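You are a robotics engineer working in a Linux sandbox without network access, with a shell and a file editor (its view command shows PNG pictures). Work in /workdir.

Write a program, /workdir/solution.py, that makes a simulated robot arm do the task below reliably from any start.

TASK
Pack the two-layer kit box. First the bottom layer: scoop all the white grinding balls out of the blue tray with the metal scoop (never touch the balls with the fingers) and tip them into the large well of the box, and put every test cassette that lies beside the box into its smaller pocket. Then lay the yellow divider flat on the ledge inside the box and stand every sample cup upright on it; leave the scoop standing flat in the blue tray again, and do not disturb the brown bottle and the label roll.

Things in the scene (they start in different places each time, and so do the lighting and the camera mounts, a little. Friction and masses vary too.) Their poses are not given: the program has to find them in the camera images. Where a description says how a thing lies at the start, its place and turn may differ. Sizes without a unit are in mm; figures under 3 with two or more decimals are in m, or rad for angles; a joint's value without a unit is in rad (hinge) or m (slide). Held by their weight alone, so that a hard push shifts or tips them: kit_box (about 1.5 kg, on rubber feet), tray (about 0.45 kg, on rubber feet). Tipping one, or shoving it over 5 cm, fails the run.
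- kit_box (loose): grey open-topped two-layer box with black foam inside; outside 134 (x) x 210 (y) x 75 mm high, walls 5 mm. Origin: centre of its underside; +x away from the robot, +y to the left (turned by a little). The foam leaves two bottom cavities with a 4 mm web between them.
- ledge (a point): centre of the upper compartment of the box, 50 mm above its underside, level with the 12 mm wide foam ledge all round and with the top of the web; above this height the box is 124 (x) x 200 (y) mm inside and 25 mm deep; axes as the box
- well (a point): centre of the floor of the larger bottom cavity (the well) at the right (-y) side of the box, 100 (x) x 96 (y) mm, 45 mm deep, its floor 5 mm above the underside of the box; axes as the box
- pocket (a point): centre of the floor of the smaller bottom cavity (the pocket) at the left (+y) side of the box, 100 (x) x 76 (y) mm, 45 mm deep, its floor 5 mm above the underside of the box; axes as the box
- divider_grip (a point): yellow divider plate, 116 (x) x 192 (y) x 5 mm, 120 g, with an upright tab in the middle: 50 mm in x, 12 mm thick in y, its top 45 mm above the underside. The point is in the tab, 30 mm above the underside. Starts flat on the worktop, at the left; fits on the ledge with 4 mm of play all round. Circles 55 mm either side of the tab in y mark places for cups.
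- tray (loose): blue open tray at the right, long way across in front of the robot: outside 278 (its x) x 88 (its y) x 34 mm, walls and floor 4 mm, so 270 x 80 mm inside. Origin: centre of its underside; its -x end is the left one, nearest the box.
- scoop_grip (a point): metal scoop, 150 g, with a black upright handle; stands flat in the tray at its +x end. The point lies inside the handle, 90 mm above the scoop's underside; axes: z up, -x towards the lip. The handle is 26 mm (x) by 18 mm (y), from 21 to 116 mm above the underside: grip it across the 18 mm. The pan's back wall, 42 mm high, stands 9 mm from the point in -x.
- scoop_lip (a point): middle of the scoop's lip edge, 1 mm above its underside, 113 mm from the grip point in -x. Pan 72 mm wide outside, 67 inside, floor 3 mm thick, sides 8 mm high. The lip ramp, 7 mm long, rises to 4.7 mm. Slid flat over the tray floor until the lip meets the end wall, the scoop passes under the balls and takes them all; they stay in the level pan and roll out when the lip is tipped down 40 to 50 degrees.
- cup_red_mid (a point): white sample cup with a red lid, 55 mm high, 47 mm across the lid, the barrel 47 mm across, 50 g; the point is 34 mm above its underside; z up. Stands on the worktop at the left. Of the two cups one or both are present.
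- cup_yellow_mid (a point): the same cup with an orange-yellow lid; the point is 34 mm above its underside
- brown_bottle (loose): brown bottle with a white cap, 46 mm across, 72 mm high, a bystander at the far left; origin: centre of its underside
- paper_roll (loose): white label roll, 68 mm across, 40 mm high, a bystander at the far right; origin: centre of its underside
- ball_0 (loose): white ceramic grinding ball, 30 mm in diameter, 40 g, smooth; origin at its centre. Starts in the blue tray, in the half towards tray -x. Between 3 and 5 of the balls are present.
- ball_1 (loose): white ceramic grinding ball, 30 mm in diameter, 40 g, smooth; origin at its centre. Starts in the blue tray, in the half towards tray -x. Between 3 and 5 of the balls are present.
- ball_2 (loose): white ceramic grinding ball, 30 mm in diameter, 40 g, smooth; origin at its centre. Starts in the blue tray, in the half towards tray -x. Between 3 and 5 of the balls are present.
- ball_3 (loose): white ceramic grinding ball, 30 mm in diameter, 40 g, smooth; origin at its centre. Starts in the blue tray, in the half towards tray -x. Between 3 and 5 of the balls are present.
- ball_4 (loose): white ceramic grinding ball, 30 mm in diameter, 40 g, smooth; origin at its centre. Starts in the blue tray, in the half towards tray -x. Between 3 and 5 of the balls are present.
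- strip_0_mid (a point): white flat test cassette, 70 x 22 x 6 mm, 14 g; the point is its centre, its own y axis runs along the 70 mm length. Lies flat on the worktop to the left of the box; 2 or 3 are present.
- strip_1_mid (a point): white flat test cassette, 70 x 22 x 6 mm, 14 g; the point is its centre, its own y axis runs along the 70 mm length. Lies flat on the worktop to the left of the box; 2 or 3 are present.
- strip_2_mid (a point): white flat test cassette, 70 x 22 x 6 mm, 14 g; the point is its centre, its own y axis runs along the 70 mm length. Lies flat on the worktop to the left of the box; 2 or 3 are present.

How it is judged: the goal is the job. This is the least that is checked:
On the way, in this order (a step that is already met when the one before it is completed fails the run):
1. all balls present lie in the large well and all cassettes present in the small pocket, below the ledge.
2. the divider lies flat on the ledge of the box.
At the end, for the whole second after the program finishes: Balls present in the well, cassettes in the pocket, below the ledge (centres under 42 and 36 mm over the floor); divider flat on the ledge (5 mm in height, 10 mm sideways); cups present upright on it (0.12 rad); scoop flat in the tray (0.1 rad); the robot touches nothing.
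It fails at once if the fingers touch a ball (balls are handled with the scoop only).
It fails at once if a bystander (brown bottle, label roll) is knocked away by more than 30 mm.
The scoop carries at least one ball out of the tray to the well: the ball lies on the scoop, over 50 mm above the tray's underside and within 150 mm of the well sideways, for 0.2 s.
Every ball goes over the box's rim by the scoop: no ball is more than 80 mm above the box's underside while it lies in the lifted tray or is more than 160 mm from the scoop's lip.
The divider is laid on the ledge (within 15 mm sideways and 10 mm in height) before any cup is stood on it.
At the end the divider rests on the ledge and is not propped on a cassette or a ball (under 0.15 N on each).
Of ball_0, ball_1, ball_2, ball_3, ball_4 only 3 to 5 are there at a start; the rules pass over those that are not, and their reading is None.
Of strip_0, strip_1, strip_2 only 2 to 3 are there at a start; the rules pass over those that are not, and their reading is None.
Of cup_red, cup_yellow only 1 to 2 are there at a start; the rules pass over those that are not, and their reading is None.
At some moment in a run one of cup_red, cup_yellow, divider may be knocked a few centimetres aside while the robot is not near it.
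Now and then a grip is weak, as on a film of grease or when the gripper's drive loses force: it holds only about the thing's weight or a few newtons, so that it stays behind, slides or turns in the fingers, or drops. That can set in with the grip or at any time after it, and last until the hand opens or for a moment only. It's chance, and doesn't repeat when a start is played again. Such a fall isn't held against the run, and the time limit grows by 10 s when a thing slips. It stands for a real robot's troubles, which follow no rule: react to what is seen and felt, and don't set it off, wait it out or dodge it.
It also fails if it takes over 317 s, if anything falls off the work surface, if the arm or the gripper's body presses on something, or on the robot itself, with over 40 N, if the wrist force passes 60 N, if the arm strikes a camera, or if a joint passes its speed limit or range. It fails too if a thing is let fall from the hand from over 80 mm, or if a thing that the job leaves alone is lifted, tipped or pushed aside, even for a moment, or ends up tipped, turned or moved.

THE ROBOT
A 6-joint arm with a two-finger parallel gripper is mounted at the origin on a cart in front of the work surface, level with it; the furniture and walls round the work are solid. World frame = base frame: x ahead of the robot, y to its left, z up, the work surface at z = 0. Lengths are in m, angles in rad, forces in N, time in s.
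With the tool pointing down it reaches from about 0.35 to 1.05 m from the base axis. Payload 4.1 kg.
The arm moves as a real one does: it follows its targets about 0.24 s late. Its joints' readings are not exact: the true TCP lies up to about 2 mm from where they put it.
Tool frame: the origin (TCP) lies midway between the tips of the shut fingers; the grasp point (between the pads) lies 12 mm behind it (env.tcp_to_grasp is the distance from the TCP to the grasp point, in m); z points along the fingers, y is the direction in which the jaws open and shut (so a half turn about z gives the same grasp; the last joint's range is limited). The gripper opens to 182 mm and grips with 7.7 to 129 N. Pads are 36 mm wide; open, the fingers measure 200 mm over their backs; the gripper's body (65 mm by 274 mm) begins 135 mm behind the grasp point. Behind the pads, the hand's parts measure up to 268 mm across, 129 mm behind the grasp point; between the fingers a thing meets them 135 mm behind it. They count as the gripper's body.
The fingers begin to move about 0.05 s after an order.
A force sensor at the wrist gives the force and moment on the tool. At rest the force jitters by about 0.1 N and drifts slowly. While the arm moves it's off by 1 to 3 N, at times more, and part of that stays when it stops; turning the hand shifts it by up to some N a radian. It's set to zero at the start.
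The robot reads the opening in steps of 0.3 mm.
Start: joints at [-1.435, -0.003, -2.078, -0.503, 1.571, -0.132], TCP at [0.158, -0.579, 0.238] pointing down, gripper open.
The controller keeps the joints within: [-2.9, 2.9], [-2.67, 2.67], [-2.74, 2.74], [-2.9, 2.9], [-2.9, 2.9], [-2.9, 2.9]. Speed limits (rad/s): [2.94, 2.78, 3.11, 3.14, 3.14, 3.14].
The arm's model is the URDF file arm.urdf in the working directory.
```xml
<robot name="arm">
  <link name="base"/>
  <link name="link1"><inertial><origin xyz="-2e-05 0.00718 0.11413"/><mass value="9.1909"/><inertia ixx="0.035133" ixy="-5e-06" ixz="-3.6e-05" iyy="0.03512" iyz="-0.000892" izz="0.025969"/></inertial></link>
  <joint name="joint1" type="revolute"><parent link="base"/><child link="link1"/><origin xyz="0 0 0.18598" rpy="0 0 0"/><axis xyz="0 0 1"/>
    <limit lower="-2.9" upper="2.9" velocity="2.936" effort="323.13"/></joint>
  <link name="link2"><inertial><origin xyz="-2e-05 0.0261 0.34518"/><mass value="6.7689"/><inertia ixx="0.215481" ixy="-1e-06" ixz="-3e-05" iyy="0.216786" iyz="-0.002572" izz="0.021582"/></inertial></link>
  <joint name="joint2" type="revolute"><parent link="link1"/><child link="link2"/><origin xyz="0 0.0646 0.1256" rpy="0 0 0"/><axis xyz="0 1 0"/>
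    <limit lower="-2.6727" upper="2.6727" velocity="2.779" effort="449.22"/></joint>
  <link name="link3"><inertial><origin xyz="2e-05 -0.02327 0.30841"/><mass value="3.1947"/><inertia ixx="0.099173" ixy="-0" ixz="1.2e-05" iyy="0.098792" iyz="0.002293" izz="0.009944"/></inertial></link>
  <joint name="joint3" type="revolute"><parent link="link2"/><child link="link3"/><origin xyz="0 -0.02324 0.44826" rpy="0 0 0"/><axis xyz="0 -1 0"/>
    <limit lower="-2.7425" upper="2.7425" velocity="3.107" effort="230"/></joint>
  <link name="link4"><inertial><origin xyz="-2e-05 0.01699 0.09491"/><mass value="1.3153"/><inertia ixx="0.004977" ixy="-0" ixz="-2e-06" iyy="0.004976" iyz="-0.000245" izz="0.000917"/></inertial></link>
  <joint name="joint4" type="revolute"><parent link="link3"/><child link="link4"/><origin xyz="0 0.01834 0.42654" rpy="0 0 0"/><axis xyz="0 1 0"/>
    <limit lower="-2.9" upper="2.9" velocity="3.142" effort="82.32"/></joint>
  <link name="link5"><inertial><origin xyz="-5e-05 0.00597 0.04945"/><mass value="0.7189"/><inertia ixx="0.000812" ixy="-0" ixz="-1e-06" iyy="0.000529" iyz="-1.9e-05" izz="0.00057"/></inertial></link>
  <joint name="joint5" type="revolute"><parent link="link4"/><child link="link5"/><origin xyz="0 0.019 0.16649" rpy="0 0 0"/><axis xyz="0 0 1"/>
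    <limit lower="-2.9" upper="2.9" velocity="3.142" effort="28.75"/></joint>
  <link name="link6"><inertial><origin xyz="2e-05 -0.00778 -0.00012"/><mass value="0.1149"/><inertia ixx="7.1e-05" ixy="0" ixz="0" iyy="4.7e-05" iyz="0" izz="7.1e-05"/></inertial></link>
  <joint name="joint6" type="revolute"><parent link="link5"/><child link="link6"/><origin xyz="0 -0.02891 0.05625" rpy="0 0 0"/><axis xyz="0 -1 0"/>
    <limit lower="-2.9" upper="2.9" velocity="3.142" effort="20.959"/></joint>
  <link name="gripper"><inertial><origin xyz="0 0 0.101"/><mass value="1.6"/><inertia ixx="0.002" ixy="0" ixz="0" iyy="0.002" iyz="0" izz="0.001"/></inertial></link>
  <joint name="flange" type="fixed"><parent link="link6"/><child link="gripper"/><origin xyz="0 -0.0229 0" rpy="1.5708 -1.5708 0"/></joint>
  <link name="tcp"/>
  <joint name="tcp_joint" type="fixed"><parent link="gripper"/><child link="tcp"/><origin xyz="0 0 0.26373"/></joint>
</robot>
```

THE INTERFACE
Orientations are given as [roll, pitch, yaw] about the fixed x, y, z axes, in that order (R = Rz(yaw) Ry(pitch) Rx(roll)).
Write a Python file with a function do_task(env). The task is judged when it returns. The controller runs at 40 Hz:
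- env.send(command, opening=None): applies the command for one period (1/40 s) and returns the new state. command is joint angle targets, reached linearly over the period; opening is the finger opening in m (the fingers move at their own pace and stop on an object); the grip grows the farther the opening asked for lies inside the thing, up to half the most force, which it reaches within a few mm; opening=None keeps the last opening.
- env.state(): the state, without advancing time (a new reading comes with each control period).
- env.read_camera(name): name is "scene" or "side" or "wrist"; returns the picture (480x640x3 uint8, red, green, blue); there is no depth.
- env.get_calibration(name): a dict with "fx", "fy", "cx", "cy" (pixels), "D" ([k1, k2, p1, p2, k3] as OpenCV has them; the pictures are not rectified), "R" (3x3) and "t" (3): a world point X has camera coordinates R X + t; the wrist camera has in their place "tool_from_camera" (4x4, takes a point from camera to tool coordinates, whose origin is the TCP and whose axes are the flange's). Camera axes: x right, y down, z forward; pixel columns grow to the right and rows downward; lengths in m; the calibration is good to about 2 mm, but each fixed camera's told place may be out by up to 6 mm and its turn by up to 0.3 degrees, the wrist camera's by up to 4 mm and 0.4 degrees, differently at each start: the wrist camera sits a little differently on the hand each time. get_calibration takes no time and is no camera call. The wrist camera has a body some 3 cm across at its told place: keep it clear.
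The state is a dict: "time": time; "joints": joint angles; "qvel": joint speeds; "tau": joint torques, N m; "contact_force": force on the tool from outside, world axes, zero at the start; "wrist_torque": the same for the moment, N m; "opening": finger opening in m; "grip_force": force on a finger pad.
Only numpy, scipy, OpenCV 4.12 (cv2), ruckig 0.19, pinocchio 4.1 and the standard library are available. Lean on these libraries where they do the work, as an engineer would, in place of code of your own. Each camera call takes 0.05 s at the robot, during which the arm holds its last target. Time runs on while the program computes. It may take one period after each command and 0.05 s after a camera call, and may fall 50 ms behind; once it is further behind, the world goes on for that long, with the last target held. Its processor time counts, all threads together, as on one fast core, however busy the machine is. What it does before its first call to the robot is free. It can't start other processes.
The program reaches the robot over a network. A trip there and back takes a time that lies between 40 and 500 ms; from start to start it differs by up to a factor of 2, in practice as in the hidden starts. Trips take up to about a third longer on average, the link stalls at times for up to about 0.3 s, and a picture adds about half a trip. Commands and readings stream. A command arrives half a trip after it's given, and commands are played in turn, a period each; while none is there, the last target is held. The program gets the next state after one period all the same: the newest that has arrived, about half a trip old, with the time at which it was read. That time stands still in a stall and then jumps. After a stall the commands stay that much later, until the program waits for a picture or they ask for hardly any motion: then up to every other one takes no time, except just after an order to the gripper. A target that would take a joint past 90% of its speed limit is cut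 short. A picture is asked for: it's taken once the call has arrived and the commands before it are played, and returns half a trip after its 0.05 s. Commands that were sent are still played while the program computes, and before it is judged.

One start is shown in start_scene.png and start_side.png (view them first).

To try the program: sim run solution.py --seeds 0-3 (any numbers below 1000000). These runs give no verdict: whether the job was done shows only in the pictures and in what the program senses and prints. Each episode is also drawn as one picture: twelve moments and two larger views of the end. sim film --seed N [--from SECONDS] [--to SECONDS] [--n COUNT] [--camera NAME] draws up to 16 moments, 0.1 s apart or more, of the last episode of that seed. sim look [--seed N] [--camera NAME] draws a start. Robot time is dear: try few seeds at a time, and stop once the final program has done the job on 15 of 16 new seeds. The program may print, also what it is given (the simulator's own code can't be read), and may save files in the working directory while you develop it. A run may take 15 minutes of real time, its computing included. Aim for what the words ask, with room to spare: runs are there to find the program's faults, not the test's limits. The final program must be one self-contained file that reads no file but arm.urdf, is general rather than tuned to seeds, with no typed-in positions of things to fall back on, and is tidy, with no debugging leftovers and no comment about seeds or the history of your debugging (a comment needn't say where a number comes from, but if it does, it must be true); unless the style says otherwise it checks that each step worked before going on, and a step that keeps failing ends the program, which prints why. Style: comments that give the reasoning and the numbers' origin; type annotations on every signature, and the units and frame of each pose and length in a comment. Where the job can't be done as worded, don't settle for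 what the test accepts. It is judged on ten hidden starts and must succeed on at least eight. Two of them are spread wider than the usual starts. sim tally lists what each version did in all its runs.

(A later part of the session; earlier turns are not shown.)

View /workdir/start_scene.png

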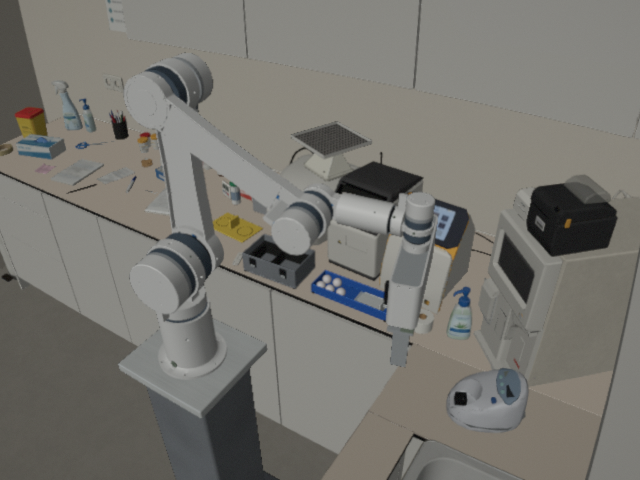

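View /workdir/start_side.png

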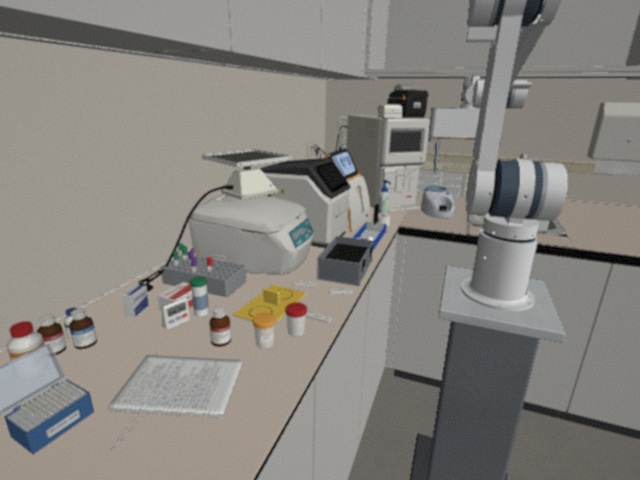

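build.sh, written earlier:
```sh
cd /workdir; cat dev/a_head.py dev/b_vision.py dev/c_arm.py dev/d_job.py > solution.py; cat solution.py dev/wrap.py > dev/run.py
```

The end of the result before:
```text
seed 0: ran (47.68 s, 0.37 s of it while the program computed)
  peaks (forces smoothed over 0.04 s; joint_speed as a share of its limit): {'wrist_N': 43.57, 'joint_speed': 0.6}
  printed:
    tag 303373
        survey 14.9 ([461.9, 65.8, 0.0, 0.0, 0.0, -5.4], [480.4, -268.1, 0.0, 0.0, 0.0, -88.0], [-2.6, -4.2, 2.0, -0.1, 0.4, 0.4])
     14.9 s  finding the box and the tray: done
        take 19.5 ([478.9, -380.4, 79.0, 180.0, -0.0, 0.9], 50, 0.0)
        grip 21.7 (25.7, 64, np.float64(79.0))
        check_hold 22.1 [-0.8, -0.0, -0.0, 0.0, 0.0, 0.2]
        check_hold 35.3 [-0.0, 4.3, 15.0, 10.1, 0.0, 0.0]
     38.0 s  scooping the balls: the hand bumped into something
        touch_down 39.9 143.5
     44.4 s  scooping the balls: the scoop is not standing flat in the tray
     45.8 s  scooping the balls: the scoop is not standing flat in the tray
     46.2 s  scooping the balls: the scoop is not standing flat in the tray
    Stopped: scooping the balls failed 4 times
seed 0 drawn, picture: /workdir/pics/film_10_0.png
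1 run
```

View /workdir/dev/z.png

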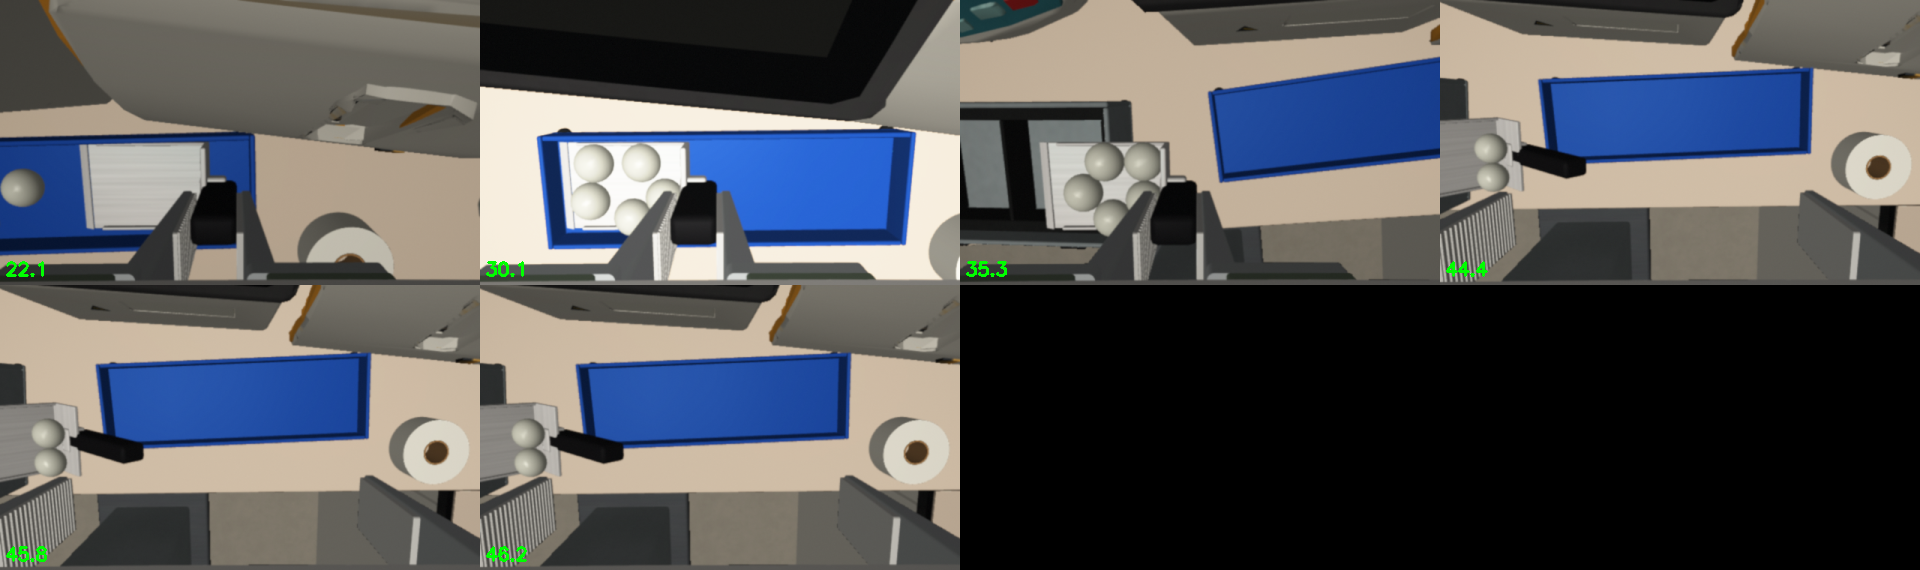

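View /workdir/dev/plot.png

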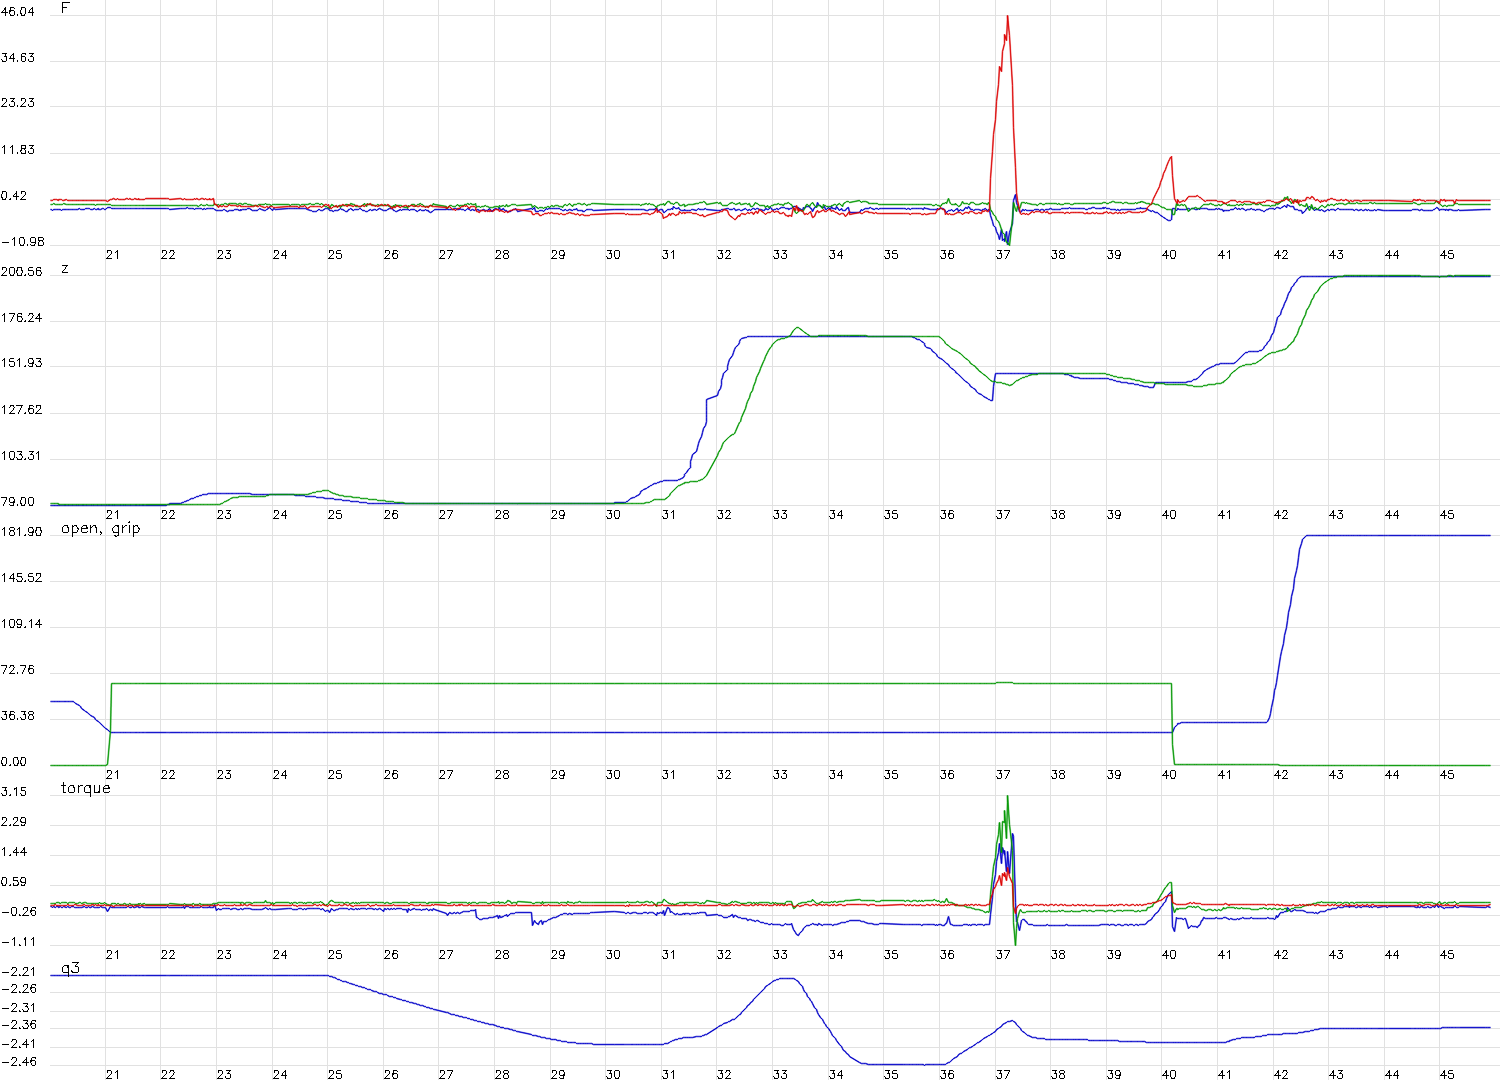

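```bash
cd /workdir; python - <<'E'
import sys;sys.path.insert(0,'dev')
from ed import Ed
e=Ed('c_arm.py')
e.r("builds up 10 to 20 N per mm","builds up by 4 to 11 N per mm").r("more than 2.5 mm ahead","more than 3.5 mm ahead").r("z - 0.008 * PERIOD, measured - 0.0025","z - 0.012 * PERIOD, measured - 0.0035").w()
e=Ed('d_job.py')
e.between('    def check_hold','    # -- survey','''    def check_hold(self, model: Sequence[Outline], freedom: Sequence[int]) -> View:
        """Measure afresh how the load sits in the hand, in case it has slid."""
        view = self.arm.picture()
        pose, agreement = fit(view, model, view.tool @ self.hold, freedom)
        if agreement > 0.6:
            self.hold = relative(view.tool, pose)
        return view

''')
e.r('''        self.fill_scoop()
        self.pour()
        self.return_scoop()
''','''        try:
            self.fill_scoop()
            self.pour()
        finally:  # after a mishap too, the tray is the one place where the scoop can be gripped again
            if self.arm.held_width is not None:
                self.return_scoop()
''')
e.r('''        self.carry(self.lip_at(self.tray, wall + 0.012, glide + 0.012, 0.0), SLOW)
''','''        self.carry(self.lip_at(self.tray, wall + 0.012, glide + 0.012, 0.0), SLOW)
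        self.check_hold(PAN, (2,))
        need(np.linalg.norm((self.hold @ to_tool)[:3, 3]) < 0.004, "the scoop slides in the fingers")
''')
e.between('    def pour','    # -- cassettes','''    def pour(self) -> None:
        """Carry the scoop over the box and tip it, keeping the lip as low as the box's rim allows."""
        box = self.box @ frame(yaw=-np.pi / 2)  # axes as the scoop's, so its x is the box's -y
        rim = BOX_SIZE[1] / 2 + POUR_Y  # from the lip back to the outside of the 5 mm wall
        clearance = 0.006

        def tipped(share: float) -> Array:
            angle = HOLD_ANGLE + share * (POUR_ANGLE - HOLD_ANGLE)
            # The underside stays over both edges of the rim, and the lip over a ball that rides on the others.
            z = BOX_HEIGHT + clearance - min(rim * np.tan(angle), (rim - 0.005) * np.tan(angle))
            return self.lip_at(box, -POUR_Y, max(z, LEDGE_HEIGHT + 0.008), angle) @ np.linalg.inv(self.hold)

        self.carry(self.lip_at(box, -POUR_Y, CARRY_Z + LIP_RISE, HOLD_ANGLE), 2 * CAREFUL)
        touched = self.arm.touch_down(tipped(0.0)[2, 3])
        if touched is not None:  # the scoop has slid down in the fingers; tool z points down
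            self.hold = raised(self.hold, touched - tipped(0.0)[2, 3] + clearance)
            self.arm.move(tipped(0.0), SLOW)
        self.arm.follow(tipped, 4.0, 1.0)
        self.arm.wait(1.0)
        self.carry(self.lip_at(box, -POUR_Y, CARRY_Z + 0.010, POUR_ANGLE), CAREFUL)
        self.carry(self.lip_at(box, -POUR_Y, CARRY_Z + 0.010, 0.0), 2 * CAREFUL)

    def return_scoop(self) -> None:
        """Stand the scoop in the tray: straight down if it has not left it, otherwise in its +x half."""
        scoop = relative(self.tray, self.arm.tool @ self.hold)
        lip = transform(scoop, [LIP_X, 0, 0])[0]
        if scoop[2, 3] > TRAY_HEIGHT:
            lip = -0.015  # leaves the handle 25 mm from the end wall
            self.arm.move(raised(self.arm.tool, max(0.0, CARRY_Z - scoop[2, 3])), CAREFUL)
            self.carry(self.lip_at(self.tray, lip, CARRY_Z, 0.0))
            self.carry(self.lip_at(self.tray, lip, TRAY_HEIGHT + 0.035, 0.0), CAREFUL)
            scoop = relative(self.tray, self.check_hold(PAN, (2,)).tool @ self.hold)
        margin = min(scoop[2, 3], TRAY_HEIGHT + 0.012) - TRAY_WALL
        self.set_down(self.lip_at(self.tray, lip, TRAY_WALL, 0.0), margin)
        self.arm.release(0.020)
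        self.arm.rise(HIGH_Z)

''')
e.r('''        self.check_hold(DIVIDER, FREE)
        self.carry(at_height(ledge, BOX_HEIGHT + 0.008), SLOW)
        self.carry(at_height(ledge, BOX_HEIGHT - 0.010), SLOW / 2)
        self.set_down(ledge, 0.006)
''','''        self.check_hold(DIVIDER, (0, 1, 2, 5))
        self.carry(at_height(ledge, CARRY_Z), SLOW)
        self.set_down(ledge, BOX_HEIGHT - LEDGE_HEIGHT + 0.008)
''').r("self.set_down(place, 0.010)","self.set_down(place, 0.025)").w()
E
sh dev/build.sh; sim run dev/run.py --seeds 0; python dev/rec.py 303373 25 999
```

View /workdir/dev/z.png

View /workdir/dev/plot.png

```text
seed 0: stopped at 76.56 s: the force at the wrist passed 60 N (76.56 s, 0.77 s of it while the program computed)
  peaks (forces smoothed over 0.04 s; joint_speed as a share of its limit): {'wrist_N': 61.0, 'joint_speed': 0.6}
  printed:
    tag 303373
        survey 15.0 ([461.9, 65.8, 0.0, 0.0, 0.0, -5.4], [480.4, -268.1, 0.0, 0.0, 0.0, -88.0], [-2.6, -4.2, 2.0, -0.1, 0.4, 0.4])
     15.0 s  finding the box and the tray: done
        take 19.6 ([478.9, -380.4, 79.0, 180.0, -0.0, 0.9], 50, 0.0)
        grip 21.7 (25.7, 64, np.float64(79.0))
        check_hold 22.1 [-0.8, -0.0, -0.0, 0.0, -0.0, 0.2]
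        check_hold 32.1 [-0.0, 0.0, -0.7, -0.0, 0.0, 0.0]
        touch_down 39.4 None
        check_hold 51.2 [0.0, -0.0, -0.5, 0.0, 0.0, 0.0]
        touch_down 59.0 79.2
        set_down 59.0 -1.0
     67.0 s  scooping the balls: done
        take 74.0 ([417.5, 336.2, 10.0, -180.0, 0.0, -60.2], 34, 0.0)
        touch_down 76.4 0.3
seed 0 drawn, picture: /workdir/pics/film_11_0.png
1 run
```

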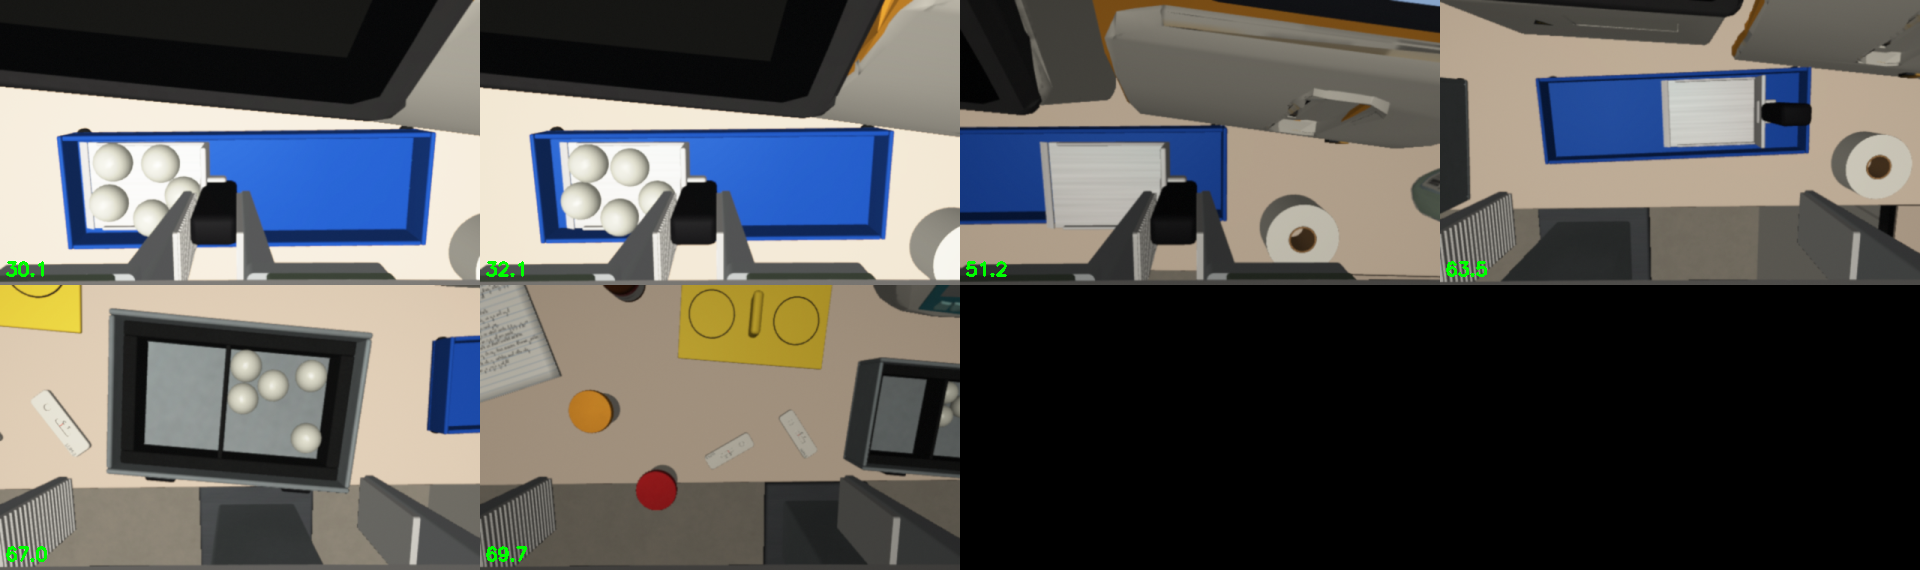

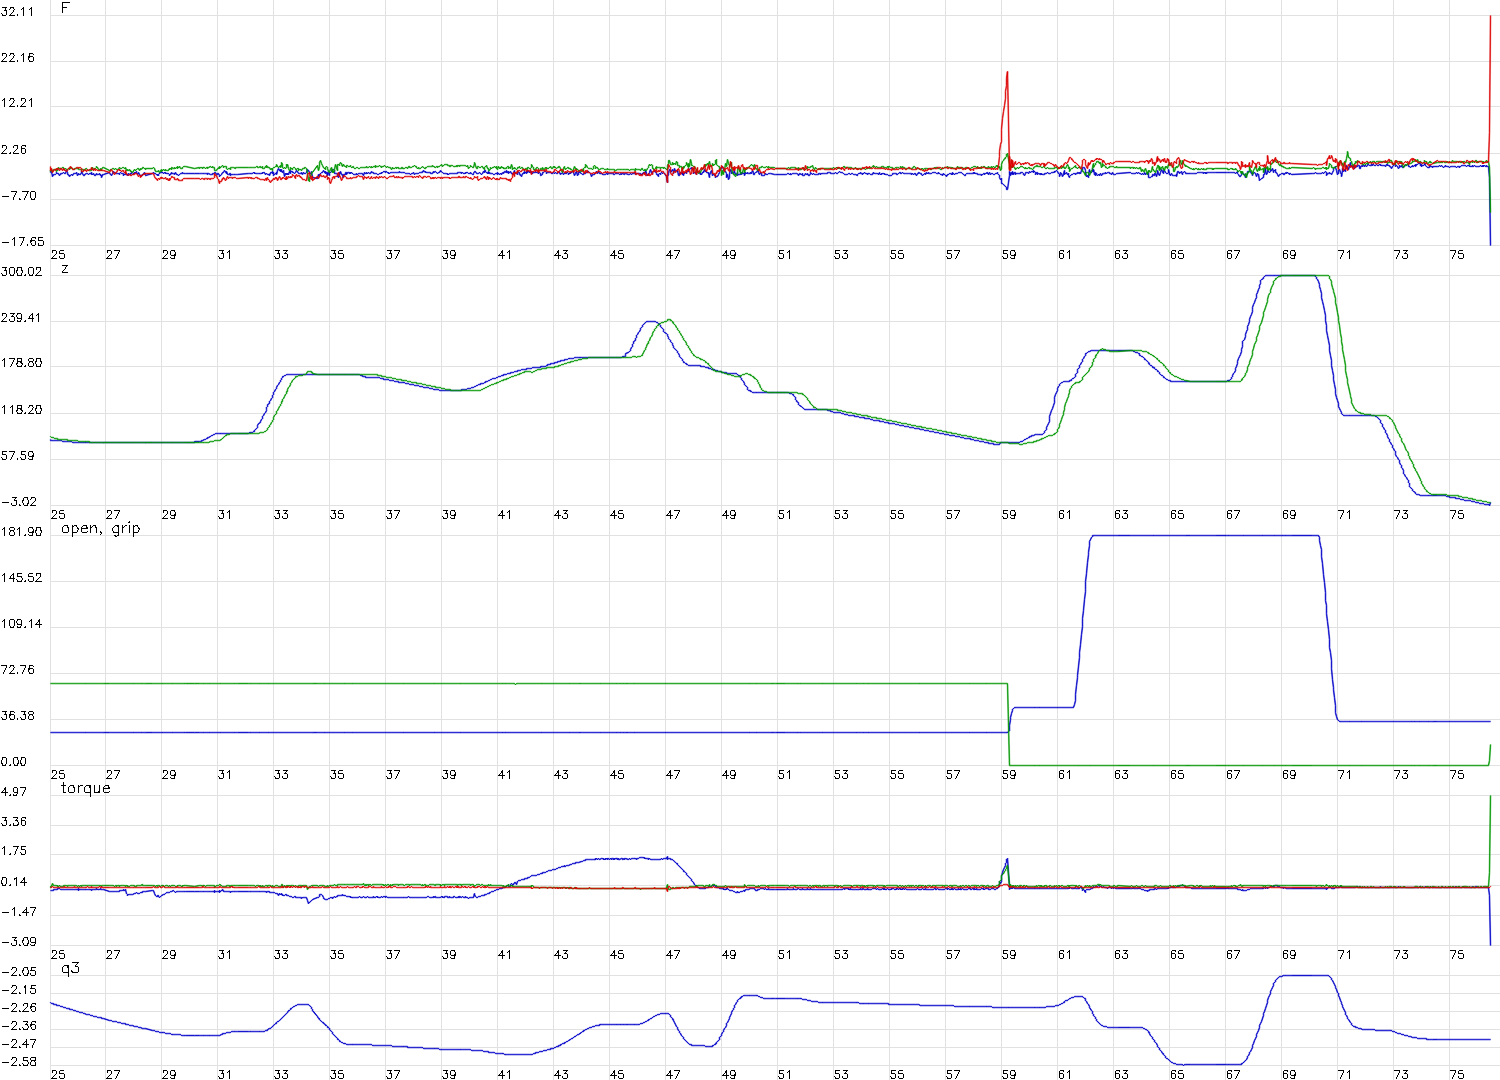

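```bash
cd /workdir; python - <<'E'
import sys;sys.path.insert(0,'dev')
from rec import *
d=read('303373')
for q,s,o in d['log']:
    if 58.7<s['time']<59.3 or s['time']>76.1: print(s['time'],(fk(q)[2,3]*1e3).round(2),(fk(s['joints'])[:3,3]*1e3).round(2),s['contact_force'].round(1))
E
```

```text
58.7167 77.4 [ 477.31 -367.29   80.71] [-2.4 -0.6 -1.2]
58.7167 77.21 [ 477.31 -367.29   80.71] [-2.4 -0.6 -1.2]
58.7417 77.21 [ 477.3  -367.29   80.51] [-2.3 -0.8 -1.1]
58.7667 77.01 [ 477.3  -367.29   80.3 ] [-2.2 -0.9 -1.3]
58.8167 76.8 [ 477.3  -367.29   79.9 ] [-2.1 -0.5 -1. ]
58.8333 76.5 [ 477.3  -367.29   79.77] [-2.  -0.6 -1.3]
58.8583 76.27 [ 477.29 -367.28   79.56] [-2.2 -0.5 -1.4]
58.8833 76.17 [ 477.3  -367.28   79.38] [-2.3 -0.8 -0.4]
58.9083 76.17 [ 477.34 -367.33   79.26] [-2.7 -0.9  1.6]
58.9333 76.17 [ 477.43 -367.4    79.17] [-3.1 -0.6  2.5]
58.9667 79.47 [ 477.66 -367.39   79.09] [-3.5 -1.5  4. ]
58.9917 79.47 [ 477.87 -367.36   79.04] [-3.3 -1.1  4.8]
59.0083 79.47 [ 477.96 -367.38   79.02] [-4.3 -0.3  7.4]
59.0333 79.47 [ 478.11 -367.45   79.  ] [-4.4  0.3  9.7]
59.0667 79.47 [ 478.31 -367.56   78.99] [-4.5  0.7 11.2]
59.0917 79.47 [ 478.45 -367.64   78.98] [-4.7  1.  12.4]
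59.1167 79.47 [ 478.59 -367.74   78.96] [-4.9  1.  14.1]
59.1417 79.47 [ 478.73 -367.84   78.95] [-5.   1.2 15.6]
59.1583 79.47 [ 478.82 -367.91   78.95] [-5.2  1.4 16.9]
59.1583 79.47 [ 478.82 -367.91   78.95] [-5.2  1.4 16.9]
59.1833 79.47 [ 478.96 -368.01   78.94] [-5.6  1.8 18.4]
59.2083 79.47 [ 479.08 -368.11   78.93] [-5.6  2.1 19.9]
59.2667 79.47 [ 478.98 -368.01   78.63] [-2.6 -0.2 -1.6]
59.2917 79.47 [ 478.97 -368.     78.66] [-1.8 -1.1  1.5]
76.1083 -0.58 [417.64 336.     2.58] [-0.6  0.4  0.5]
76.1417 -0.88 [417.66 336.01   2.37] [-0.7  0.3  0.3]
76.1667 -1.13 [417.68 336.02   2.19] [-0.5  0.4  0.3]
76.1833 -1.31 [417.68 336.02   2.07] [-0.6  0.2  0.1]
76.2083 -1.43 [417.68 336.03   1.88] [-0.5  0.2  0.3]
76.225 -1.62 [417.68 336.03   1.75] [-0.6  0.3  0.1]
76.25 -1.75 [417.67 336.02   1.54] [-0.5  0.3  0.2]
76.275 -1.96 [417.67 336.02   1.35] [-0.6  0.4  0.2]
76.3 -2.15 [417.67 336.01   1.14] [-0.6  0.4  0.2]
76.325 -2.36 [417.65 336.01   0.94] [-0.5  0.7  0.3]
76.3583 -2.56 [417.65 336.01   0.68] [-0.6  0.5  0.3]
76.3833 -2.82 [417.65 336.     0.48] [-0.6  0.3  0.5]
76.4167 -3.02 [4.1767e+02 3.3602e+02 2.6000e-01] [-3.  -0.9  6.6]
76.4417 0.56 [4.1772e+02 3.3604e+02 1.9000e-01] [-17.6 -10.5  32.1]
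```

```bash
cd /workdir; python - <<'E'
import sys;sys.path.insert(0,'dev')
from rec import *
d=read('303373')
for q,s,o in d['log']:
    if 20.7<s['time']<21.4: print(s['time'],round(o*1e3,1),round(s['opening']*1e3,1),round(s['grip_force'],1))
E
```

```text
20.7167 30.0 42.3 0.0
20.7417 29.0 41.5 0.0
20.7667 28.0 40.6 0.0
20.8 27.0 39.5 0.0
20.825 26.0 38.3 0.0
20.85 25.0 37.5 0.0
20.875 24.0 36.3 0.0
20.8833 23.0 36.0 0.0
20.8917 22.0 35.8 0.0
20.9167 21.0 34.6 0.0
20.95 20.0 33.5 0.0
20.975 19.0 32.3 0.0
20.9917 18.0 31.7 0.0
21.0083 18.0 31.2 0.0
21.0333 18.0 30.0 0.0
21.0917 18.0 27.7 0.0
21.1167 18.0 26.6 0.2
21.1417 18.0 25.7 27.5
21.1833 18.0 25.7 64.5
21.2083 18.0 25.7 64.5
21.2167 18.0 25.7 64.5
21.2417 18.0 25.7 64.5
21.2667 18.0 25.7 64.5
21.2917 18.0 25.7 64.5
21.3167 18.0 25.7 64.5
21.35 18.0 25.7 64.5
21.375 18.0 25.7 64.5
```

```bash
cd /workdir; python - <<'E'
import sys;sys.path.insert(0,'dev')
from ed import Ed
e=Ed('c_arm.py')
e.r('''            z = min(z, max(z - 0.012 * PERIOD, measured - 0.0035, lowest))
''','''            lead = np.clip(0.6 * (measured - lowest), 0.001, 0.0035)
            z = min(z, max(z - 0.012 * PERIOD, measured - lead, lowest))
''').r("(1.0 + (z - lowest) / 0.002)","(3.0 + (z - lowest) / 0.002)").w()
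e=Ed('d_job.py')
e.between('    def lift_cassette','    def stack_cassette','''    def lift_cassette(self, grip: Grip) -> None:
        """Grip a cassette and lift it; the last few mm down to the worktop are slow."""
        self.take(replace(grip, tool=raised(grip.tool, CASSETTE_THICKNESS + 0.002)))
        need(self.arm.touch_down(grip.tool[2, 3]) is None, "a finger came down on something")
        self.arm.grip(grip.width)
        self.hold = np.linalg.inv(hand_down(0, 0, grip.tool[2, 3]))
        self.arm.rise(CARRY_Z + 0.005)

''').r("transform(cassette, [0, shift, 0])","transform(cassette, [0, shift, 0.0023])").r('''        self.worktop_z: float | None = None  # m; the arm's own reading when the fingertips touch the worktop
''','').r('''touch_down(z - 0.004)
        return -0.004 if''','''touch_down(z - 0.0005)
        return 0.0 if''').w()
Ed('a_head.py').r("import dataclass","import dataclass, replace").w()
E
sh dev/build.sh; cat >> dev/run.py <<'E'
_g=Arm.grip
def _g2(s,w):
    _g(s,w)
    if w==CASSETTE_SIZE[0] and not hasattr(s,'did'):
        s.did=1;o=s.order
        for k in (4,3,2,1.5,1,.6,.3):
            s.order=s.held_width-k*1e-3;s.wait(.7);print(k,s.state['grip_force'],s.state['opening'])
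        s.order=o;s.wait(.3)
Arm.grip=_g2
E
sim run dev/run.py --seeds 0; python dev/rec.py 303373 66 999
```

View /workdir/dev/z.png

View /workdir/dev/plot.png

```text
seed 0: stopped at 207.19 s: the force at the wrist passed 60 N (207.19 s, 2.42 s of it while the program computed)
  peaks (forces smoothed over 0.04 s; joint_speed as a share of its limit): {'wrist_N': 61.12, 'joint_speed': 0.6}
  printed:
    tag 303373
        survey 14.9 ([461.9, 65.8, 0.0, 0.0, 0.0, -5.4], [480.4, -268.1, 0.0, 0.0, 0.0, -88.0], [-2.6, -4.2, 2.0, -0.1, 0.4, 0.4])
     14.9 s  finding the box and the tray: done
        take 19.4 ([478.9, -380.4, 79.0, 180.0, -0.0, 0.9], 50, 0.0)
        grip 21.6 (25.7, 26, np.float64(79.0))
        check_hold 22.0 [-0.7, -0.0, -0.0, 0.0, -0.0, 0.2]
        check_hold 32.1 [0.0, -0.0, -2.7, -0.0, -0.0, 0.0]
        touch_down 40.0 None
        check_hold 51.7 [-0.0, -0.0, -0.2, 0.0, 0.0, 0.0]
        touch_down 59.9 None
        set_down 59.9 0.0
     68.1 s  scooping the balls: done
        take 75.0 ([417.6, 336.2, 10.3, -180.0, 0.0, -60.3], 34, 0.0)
        touch_down 77.9 None
        grip 79.2 (21.2, 64, np.float64(2.3))
    4 64.49897253303789 0.021164000000000002
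    3 64.49944579624571 0.021164000000000002
    2 64.49921553139575 0.021164000000000002
    1.5 60.89255644736113 0.021164000000000002
    1 46.98344349861145 0.021164000000000002
    0.6 36.744593381881714 0.02145
    0.3 29.067403078079224 0.02145
        touch_down 92.9 7.7
        set_down 92.9 0.4
        take 102.4 ([440.3, 240.7, 10.3, 180.0, -0.0, 33.6], 34, 0.0)
        touch_down 105.1 None
        grip 106.3 (21.2, 64, np.float64(2.3))
        touch_down 114.1 13.8
        set_down 114.1 0.5
    122.3 s  packing the cassettes: done
        take 131.7 ([593.1, 303.5, 20.0, 180.0, -0.0, 85.3], 74, 0.1)
        grip 133.8 (50.1, 10, np.float64(20.0))
    135.5 s  laying the divider: it slipped out of the fingers
        take 146.4 ([587.7, 303.7, 20.0, 180.0, -0.0, 85.1], 74, 0.1)
        grip 148.5 (49.5, 64, np.float64(20.0))
        check_hold 154.4 [-0.7, -0.0, -0.1, 0.0, 0.0, -0.0]
        touch_down 162.7 70.1
        set_down 162.7 0.0
    167.8 s  laying the divider: done
        take 174.8 ([477.0, 508.6, 22.0, 180.0, -0.0, 0.0], 65, np.float64(0.0))
        grip 176.7 (46.0, 64, np.float64(22.0))
        touch_down 187.9 77.0
        set_down 187.9 0.0
        take 199.0 ([375.3, 431.4, 22.0, 180.0, -0.0, 0.0], 65, np.float64(0.0))
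        grip 201.0 (46.0, 64, np.float64(22.0))
seed 0 drawn, picture: /workdir/pics/film_12_0.png
1 run
```

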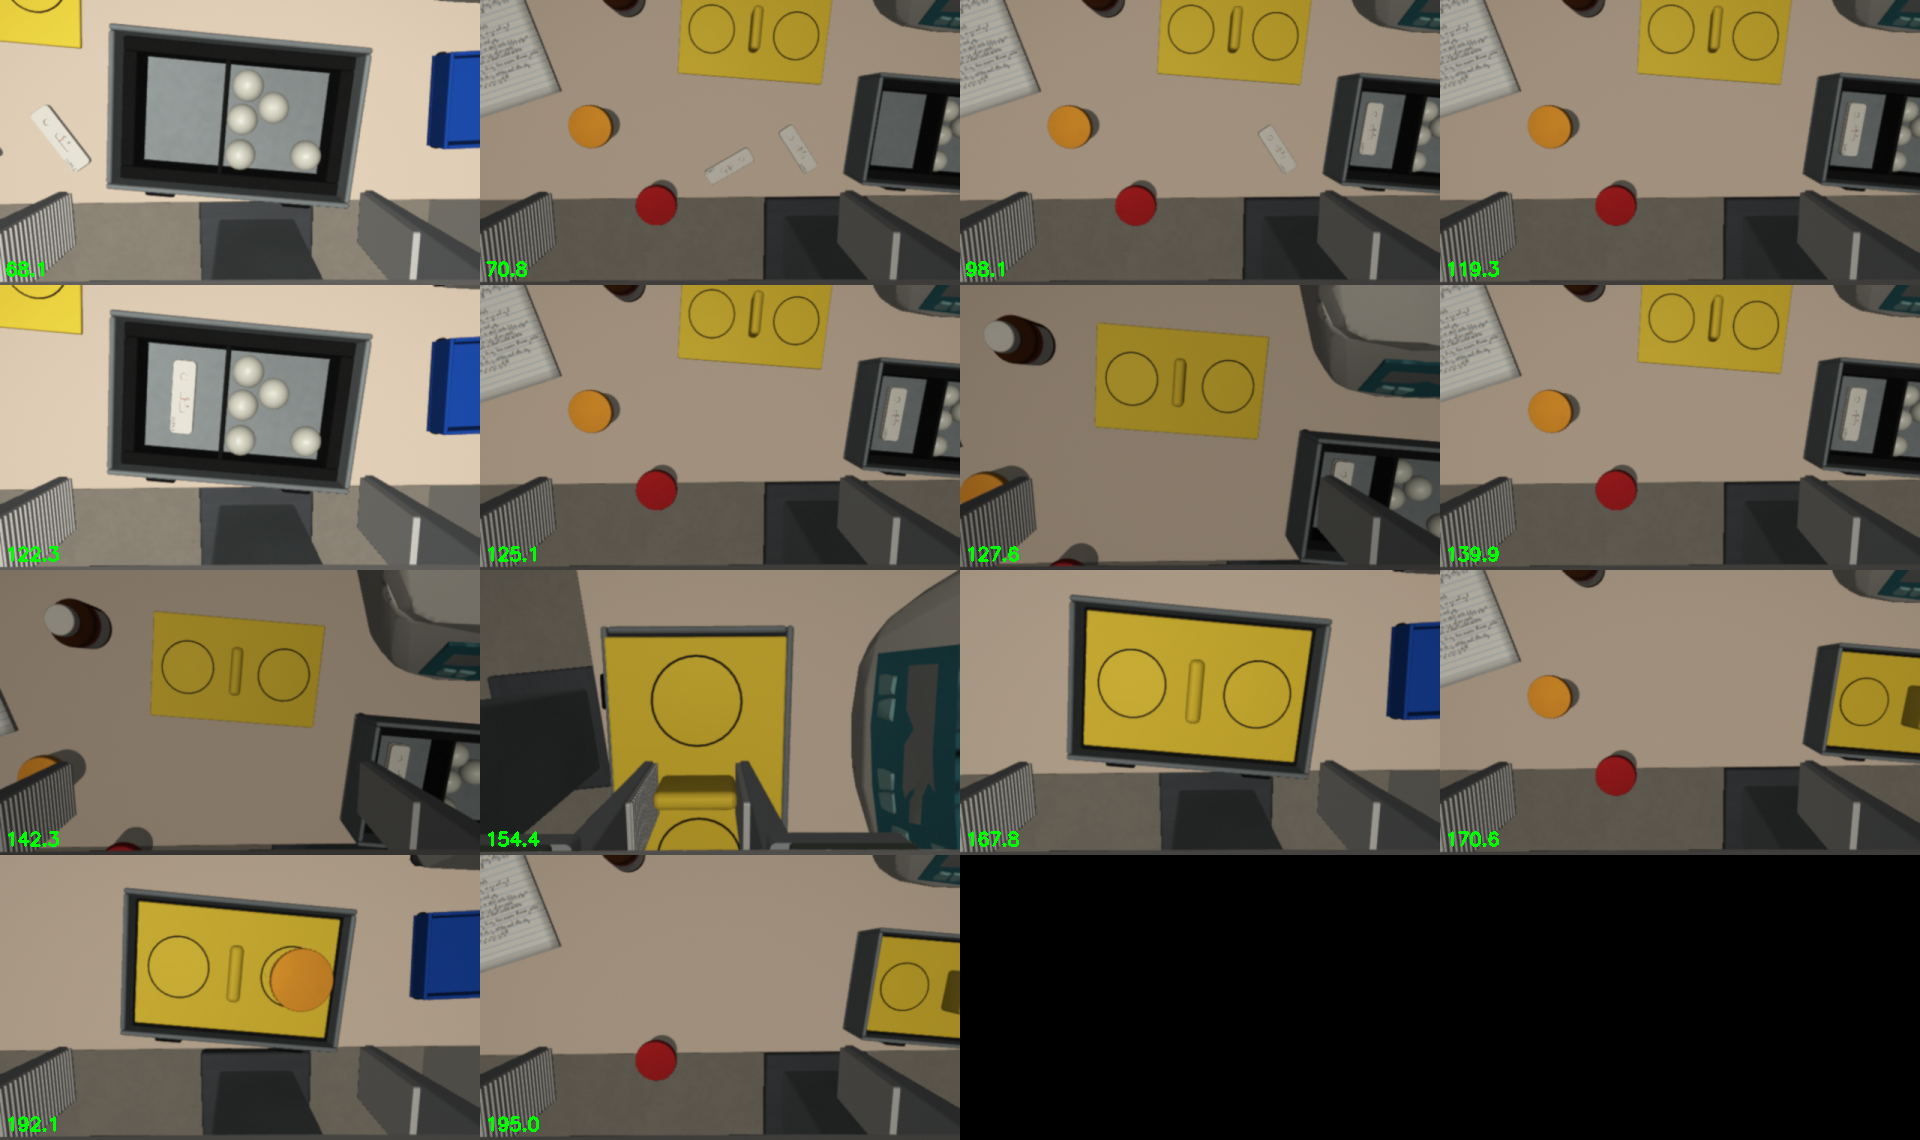

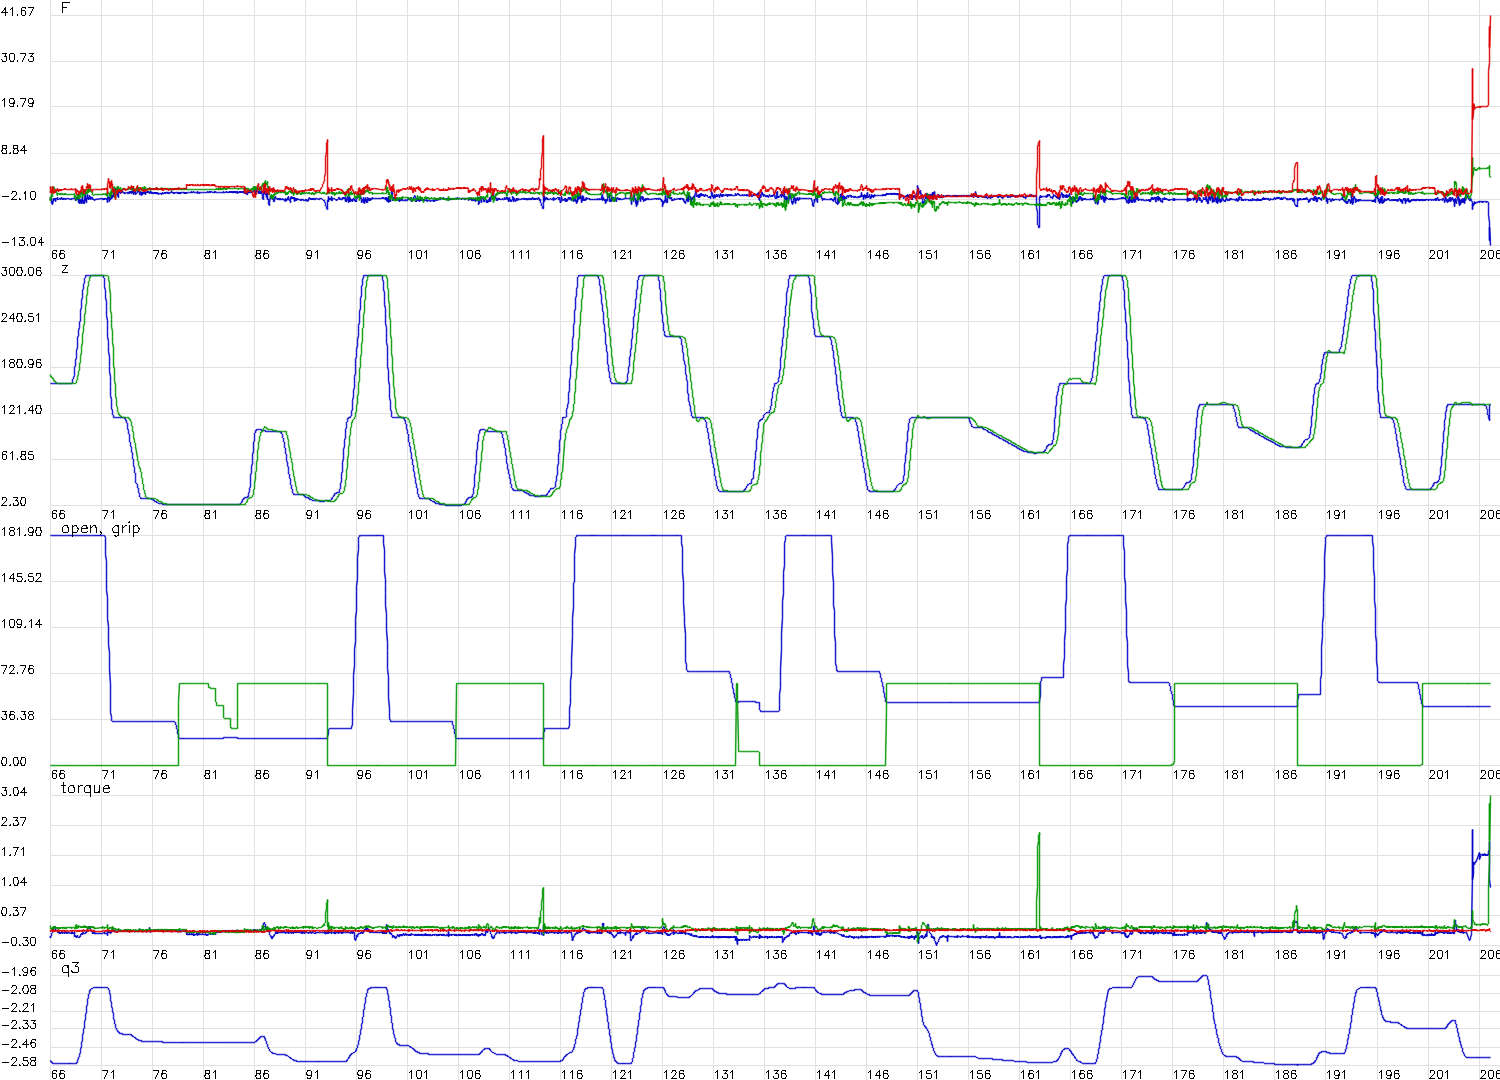

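```bash
cd /workdir; cat > dev/off.py <<'E'
import sys;sys.path.insert(0,'/workdir/dev');sys.path.insert(0,'/workdir')
from solution import *
from lib import fk
import pickle,rec
from mont import mont
cv2.setNumThreads(1)
np.set_printoptions(precision=3,suppress=True,linewidth=150)
def views(tag):
    d=rec.read(tag);out={}
    for n,im,s,seat in d['shots']:
        L=Lens(d['cal']['wrist']);L.seat=seat;out[round(s['time'],1)]=View(L,im,fk(s['joints']),s['opening'])
    return out
def near(V,t): return V[min(V,key=lambda k:abs(k-t))]
def show(v,items=()):
    im=v.rgb.copy();im[v.seen==0]*=[1,.7,.7];im=im.astype('u1')
    for model,pose in items:
        for o in model:
            m=match_edges(v,o,pose,2.5)
            if len(m.points):
              for p in v.project(transform(pose,m.points)):cv2.circle(im,tuple((p*16).round().astype(int)),12,(0,255,0),-1,16,4)
    return im
P=lambda T:None if T is None else np.r_[T[:3,3]*1e3,np.degrees(pin.rpy.matrixToRpy(T[:3,:3]))].round(1)
E
python - <<'E'
exec(open('dev/off.py').read())
V=views('303373')
for t,z in ((192.1,.055),(170.6,0)):
  v=near(V,t);plan=v.bench(z+.055);a,b=warm_masks(plan);print(a.sum(),b.sum())
  filled = coverage(b, plan.kernel(circle(CUP_RADIUS)));print(filled.max())
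  for px in peaks(filled,.5,30):
    p,ag=fit(v,LID,frame(*plan.point(*px)[:2],z),(0,1),(6,2.5));m=match_edges(v,LID[0],p,5);print(P(p),ag,m.errors(p,v.lens.seat).round(1), plan.balanced()[px[1],px[0]])
print(P(find_divider(near(V,167.8))),P(find_divider(near(V,142.3))),P(fit(near(V,142.3),DIVIDER,find_divider(near(V,142.3)),FREE)[0]))
E
```

```text
6196 1016
1.0
[458.9  10.8  55.    0.   -0.    0. ] 0.59375 [-0.6 -0.2 -0.1 -0.   0.1 -0.1  0.1 -0.1 -0.1 -0.5 -0.5 -1.  -1.7 -1.5 -1.6 -2.2 -2.5 -2.2 -2.7 -2.9 -3.1 -3.6 -3.7 -3.5 -3.4 -3.  -2.4 -1.8 -1.5
 -1.3 -1.  -0.6] [1.129 0.825 0.276]
5047 1667
1.0
[477.  508.6   0.    0.   -0.    0. ] 1.0 [-0.3 -0.3 -0.3 -0.3 -0.4 -0.6 -0.8 -0.6 -0.9 -0.7 -1.  -1.1 -1.2 -1.2 -1.1 -1.1 -1.1 -1.2 -1.3 -1.2 -1.1 -1.1 -0.6 -0.6 -0.6 -0.4 -0.4 -0.3 -0.5
 -0.4 -0.3 -0.2] [1.2   0.875 0.297]
[375.3 431.5   0.    0.   -0.    0. ] 1.0 [-0.8 -0.6 -0.6 -0.7 -0.5 -0.6 -0.6 -0.6 -0.9 -1.  -1.  -1.1 -1.  -1.  -0.9 -0.9 -0.8 -0.7 -0.7 -0.6 -0.5 -0.5 -0.6 -0.8 -0.7 -0.6 -0.5 -0.5 -0.4
 -0.2 -0.2 -0.2] [0.859 0.155 0.189]
[463.1  66.1  50.1   0.1   0.8  -5.3] [587.7 303.7   0.    0.    0.   -4.9] [587.7 303.7  -1.5   0.1   0.3  -4.9]
```

```bash
cd /workdir; python - <<'E'
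exec(open('dev/off.py').read())
V=views('303373');v1=near(V,170.6);L=v1.lens
d=pickle.load(open('dev/p1_52248.pkl','rb'));W=[View(L,s[1],fk(s[2]['joints']),s[2]['opening']) for s in d['shots'] if s[0]=='wrist']
for vs,c in (([v1,W[6]],(.477,.5086)),([W[6],W[8]],(.445,.42))):
  ms=[]
  for v in vs:
    p=fit(v,LID,frame(*c),(0,1),(10,6,4))[0];print(P(p));ms.append(match_edges(v,LID[0],p,5))
  def e(x):
    out=[]
    for m in ms:
      pts=m.points*[x[3],x[3],1]+x[:3];out.append(((m.view.project(pts)-m.pixels)*m.normals).sum(1))
    return np.concatenate(out)
  r=least_squares(e,[*c,0,1]);print(r.x*[1e3,1e3,1e3,25.3],r.fun.std())
cv2.imwrite('dev/z.png',cv2.resize(near(V,192.1).rgb[50:280,250:520].astype('u1'),None,fx=4,fy=4,interpolation=cv2.INTER_CUBIC)[...,::-1])
E
```

View /workdir/dev/z.png

```text
[476.6 508.7   0.    0.   -0.    0. ]
[475.  508.8   0.    0.   -0.    0. ]
[477.273 505.4    10.287  25.43 ] 0.11898633955718618
[442.8 421.5   0.    0.   -0.    0. ]
[445.  421.6   0.    0.   -0.    0. ]
[445.758 420.053  10.295  25.305] 0.11670064942380279
```

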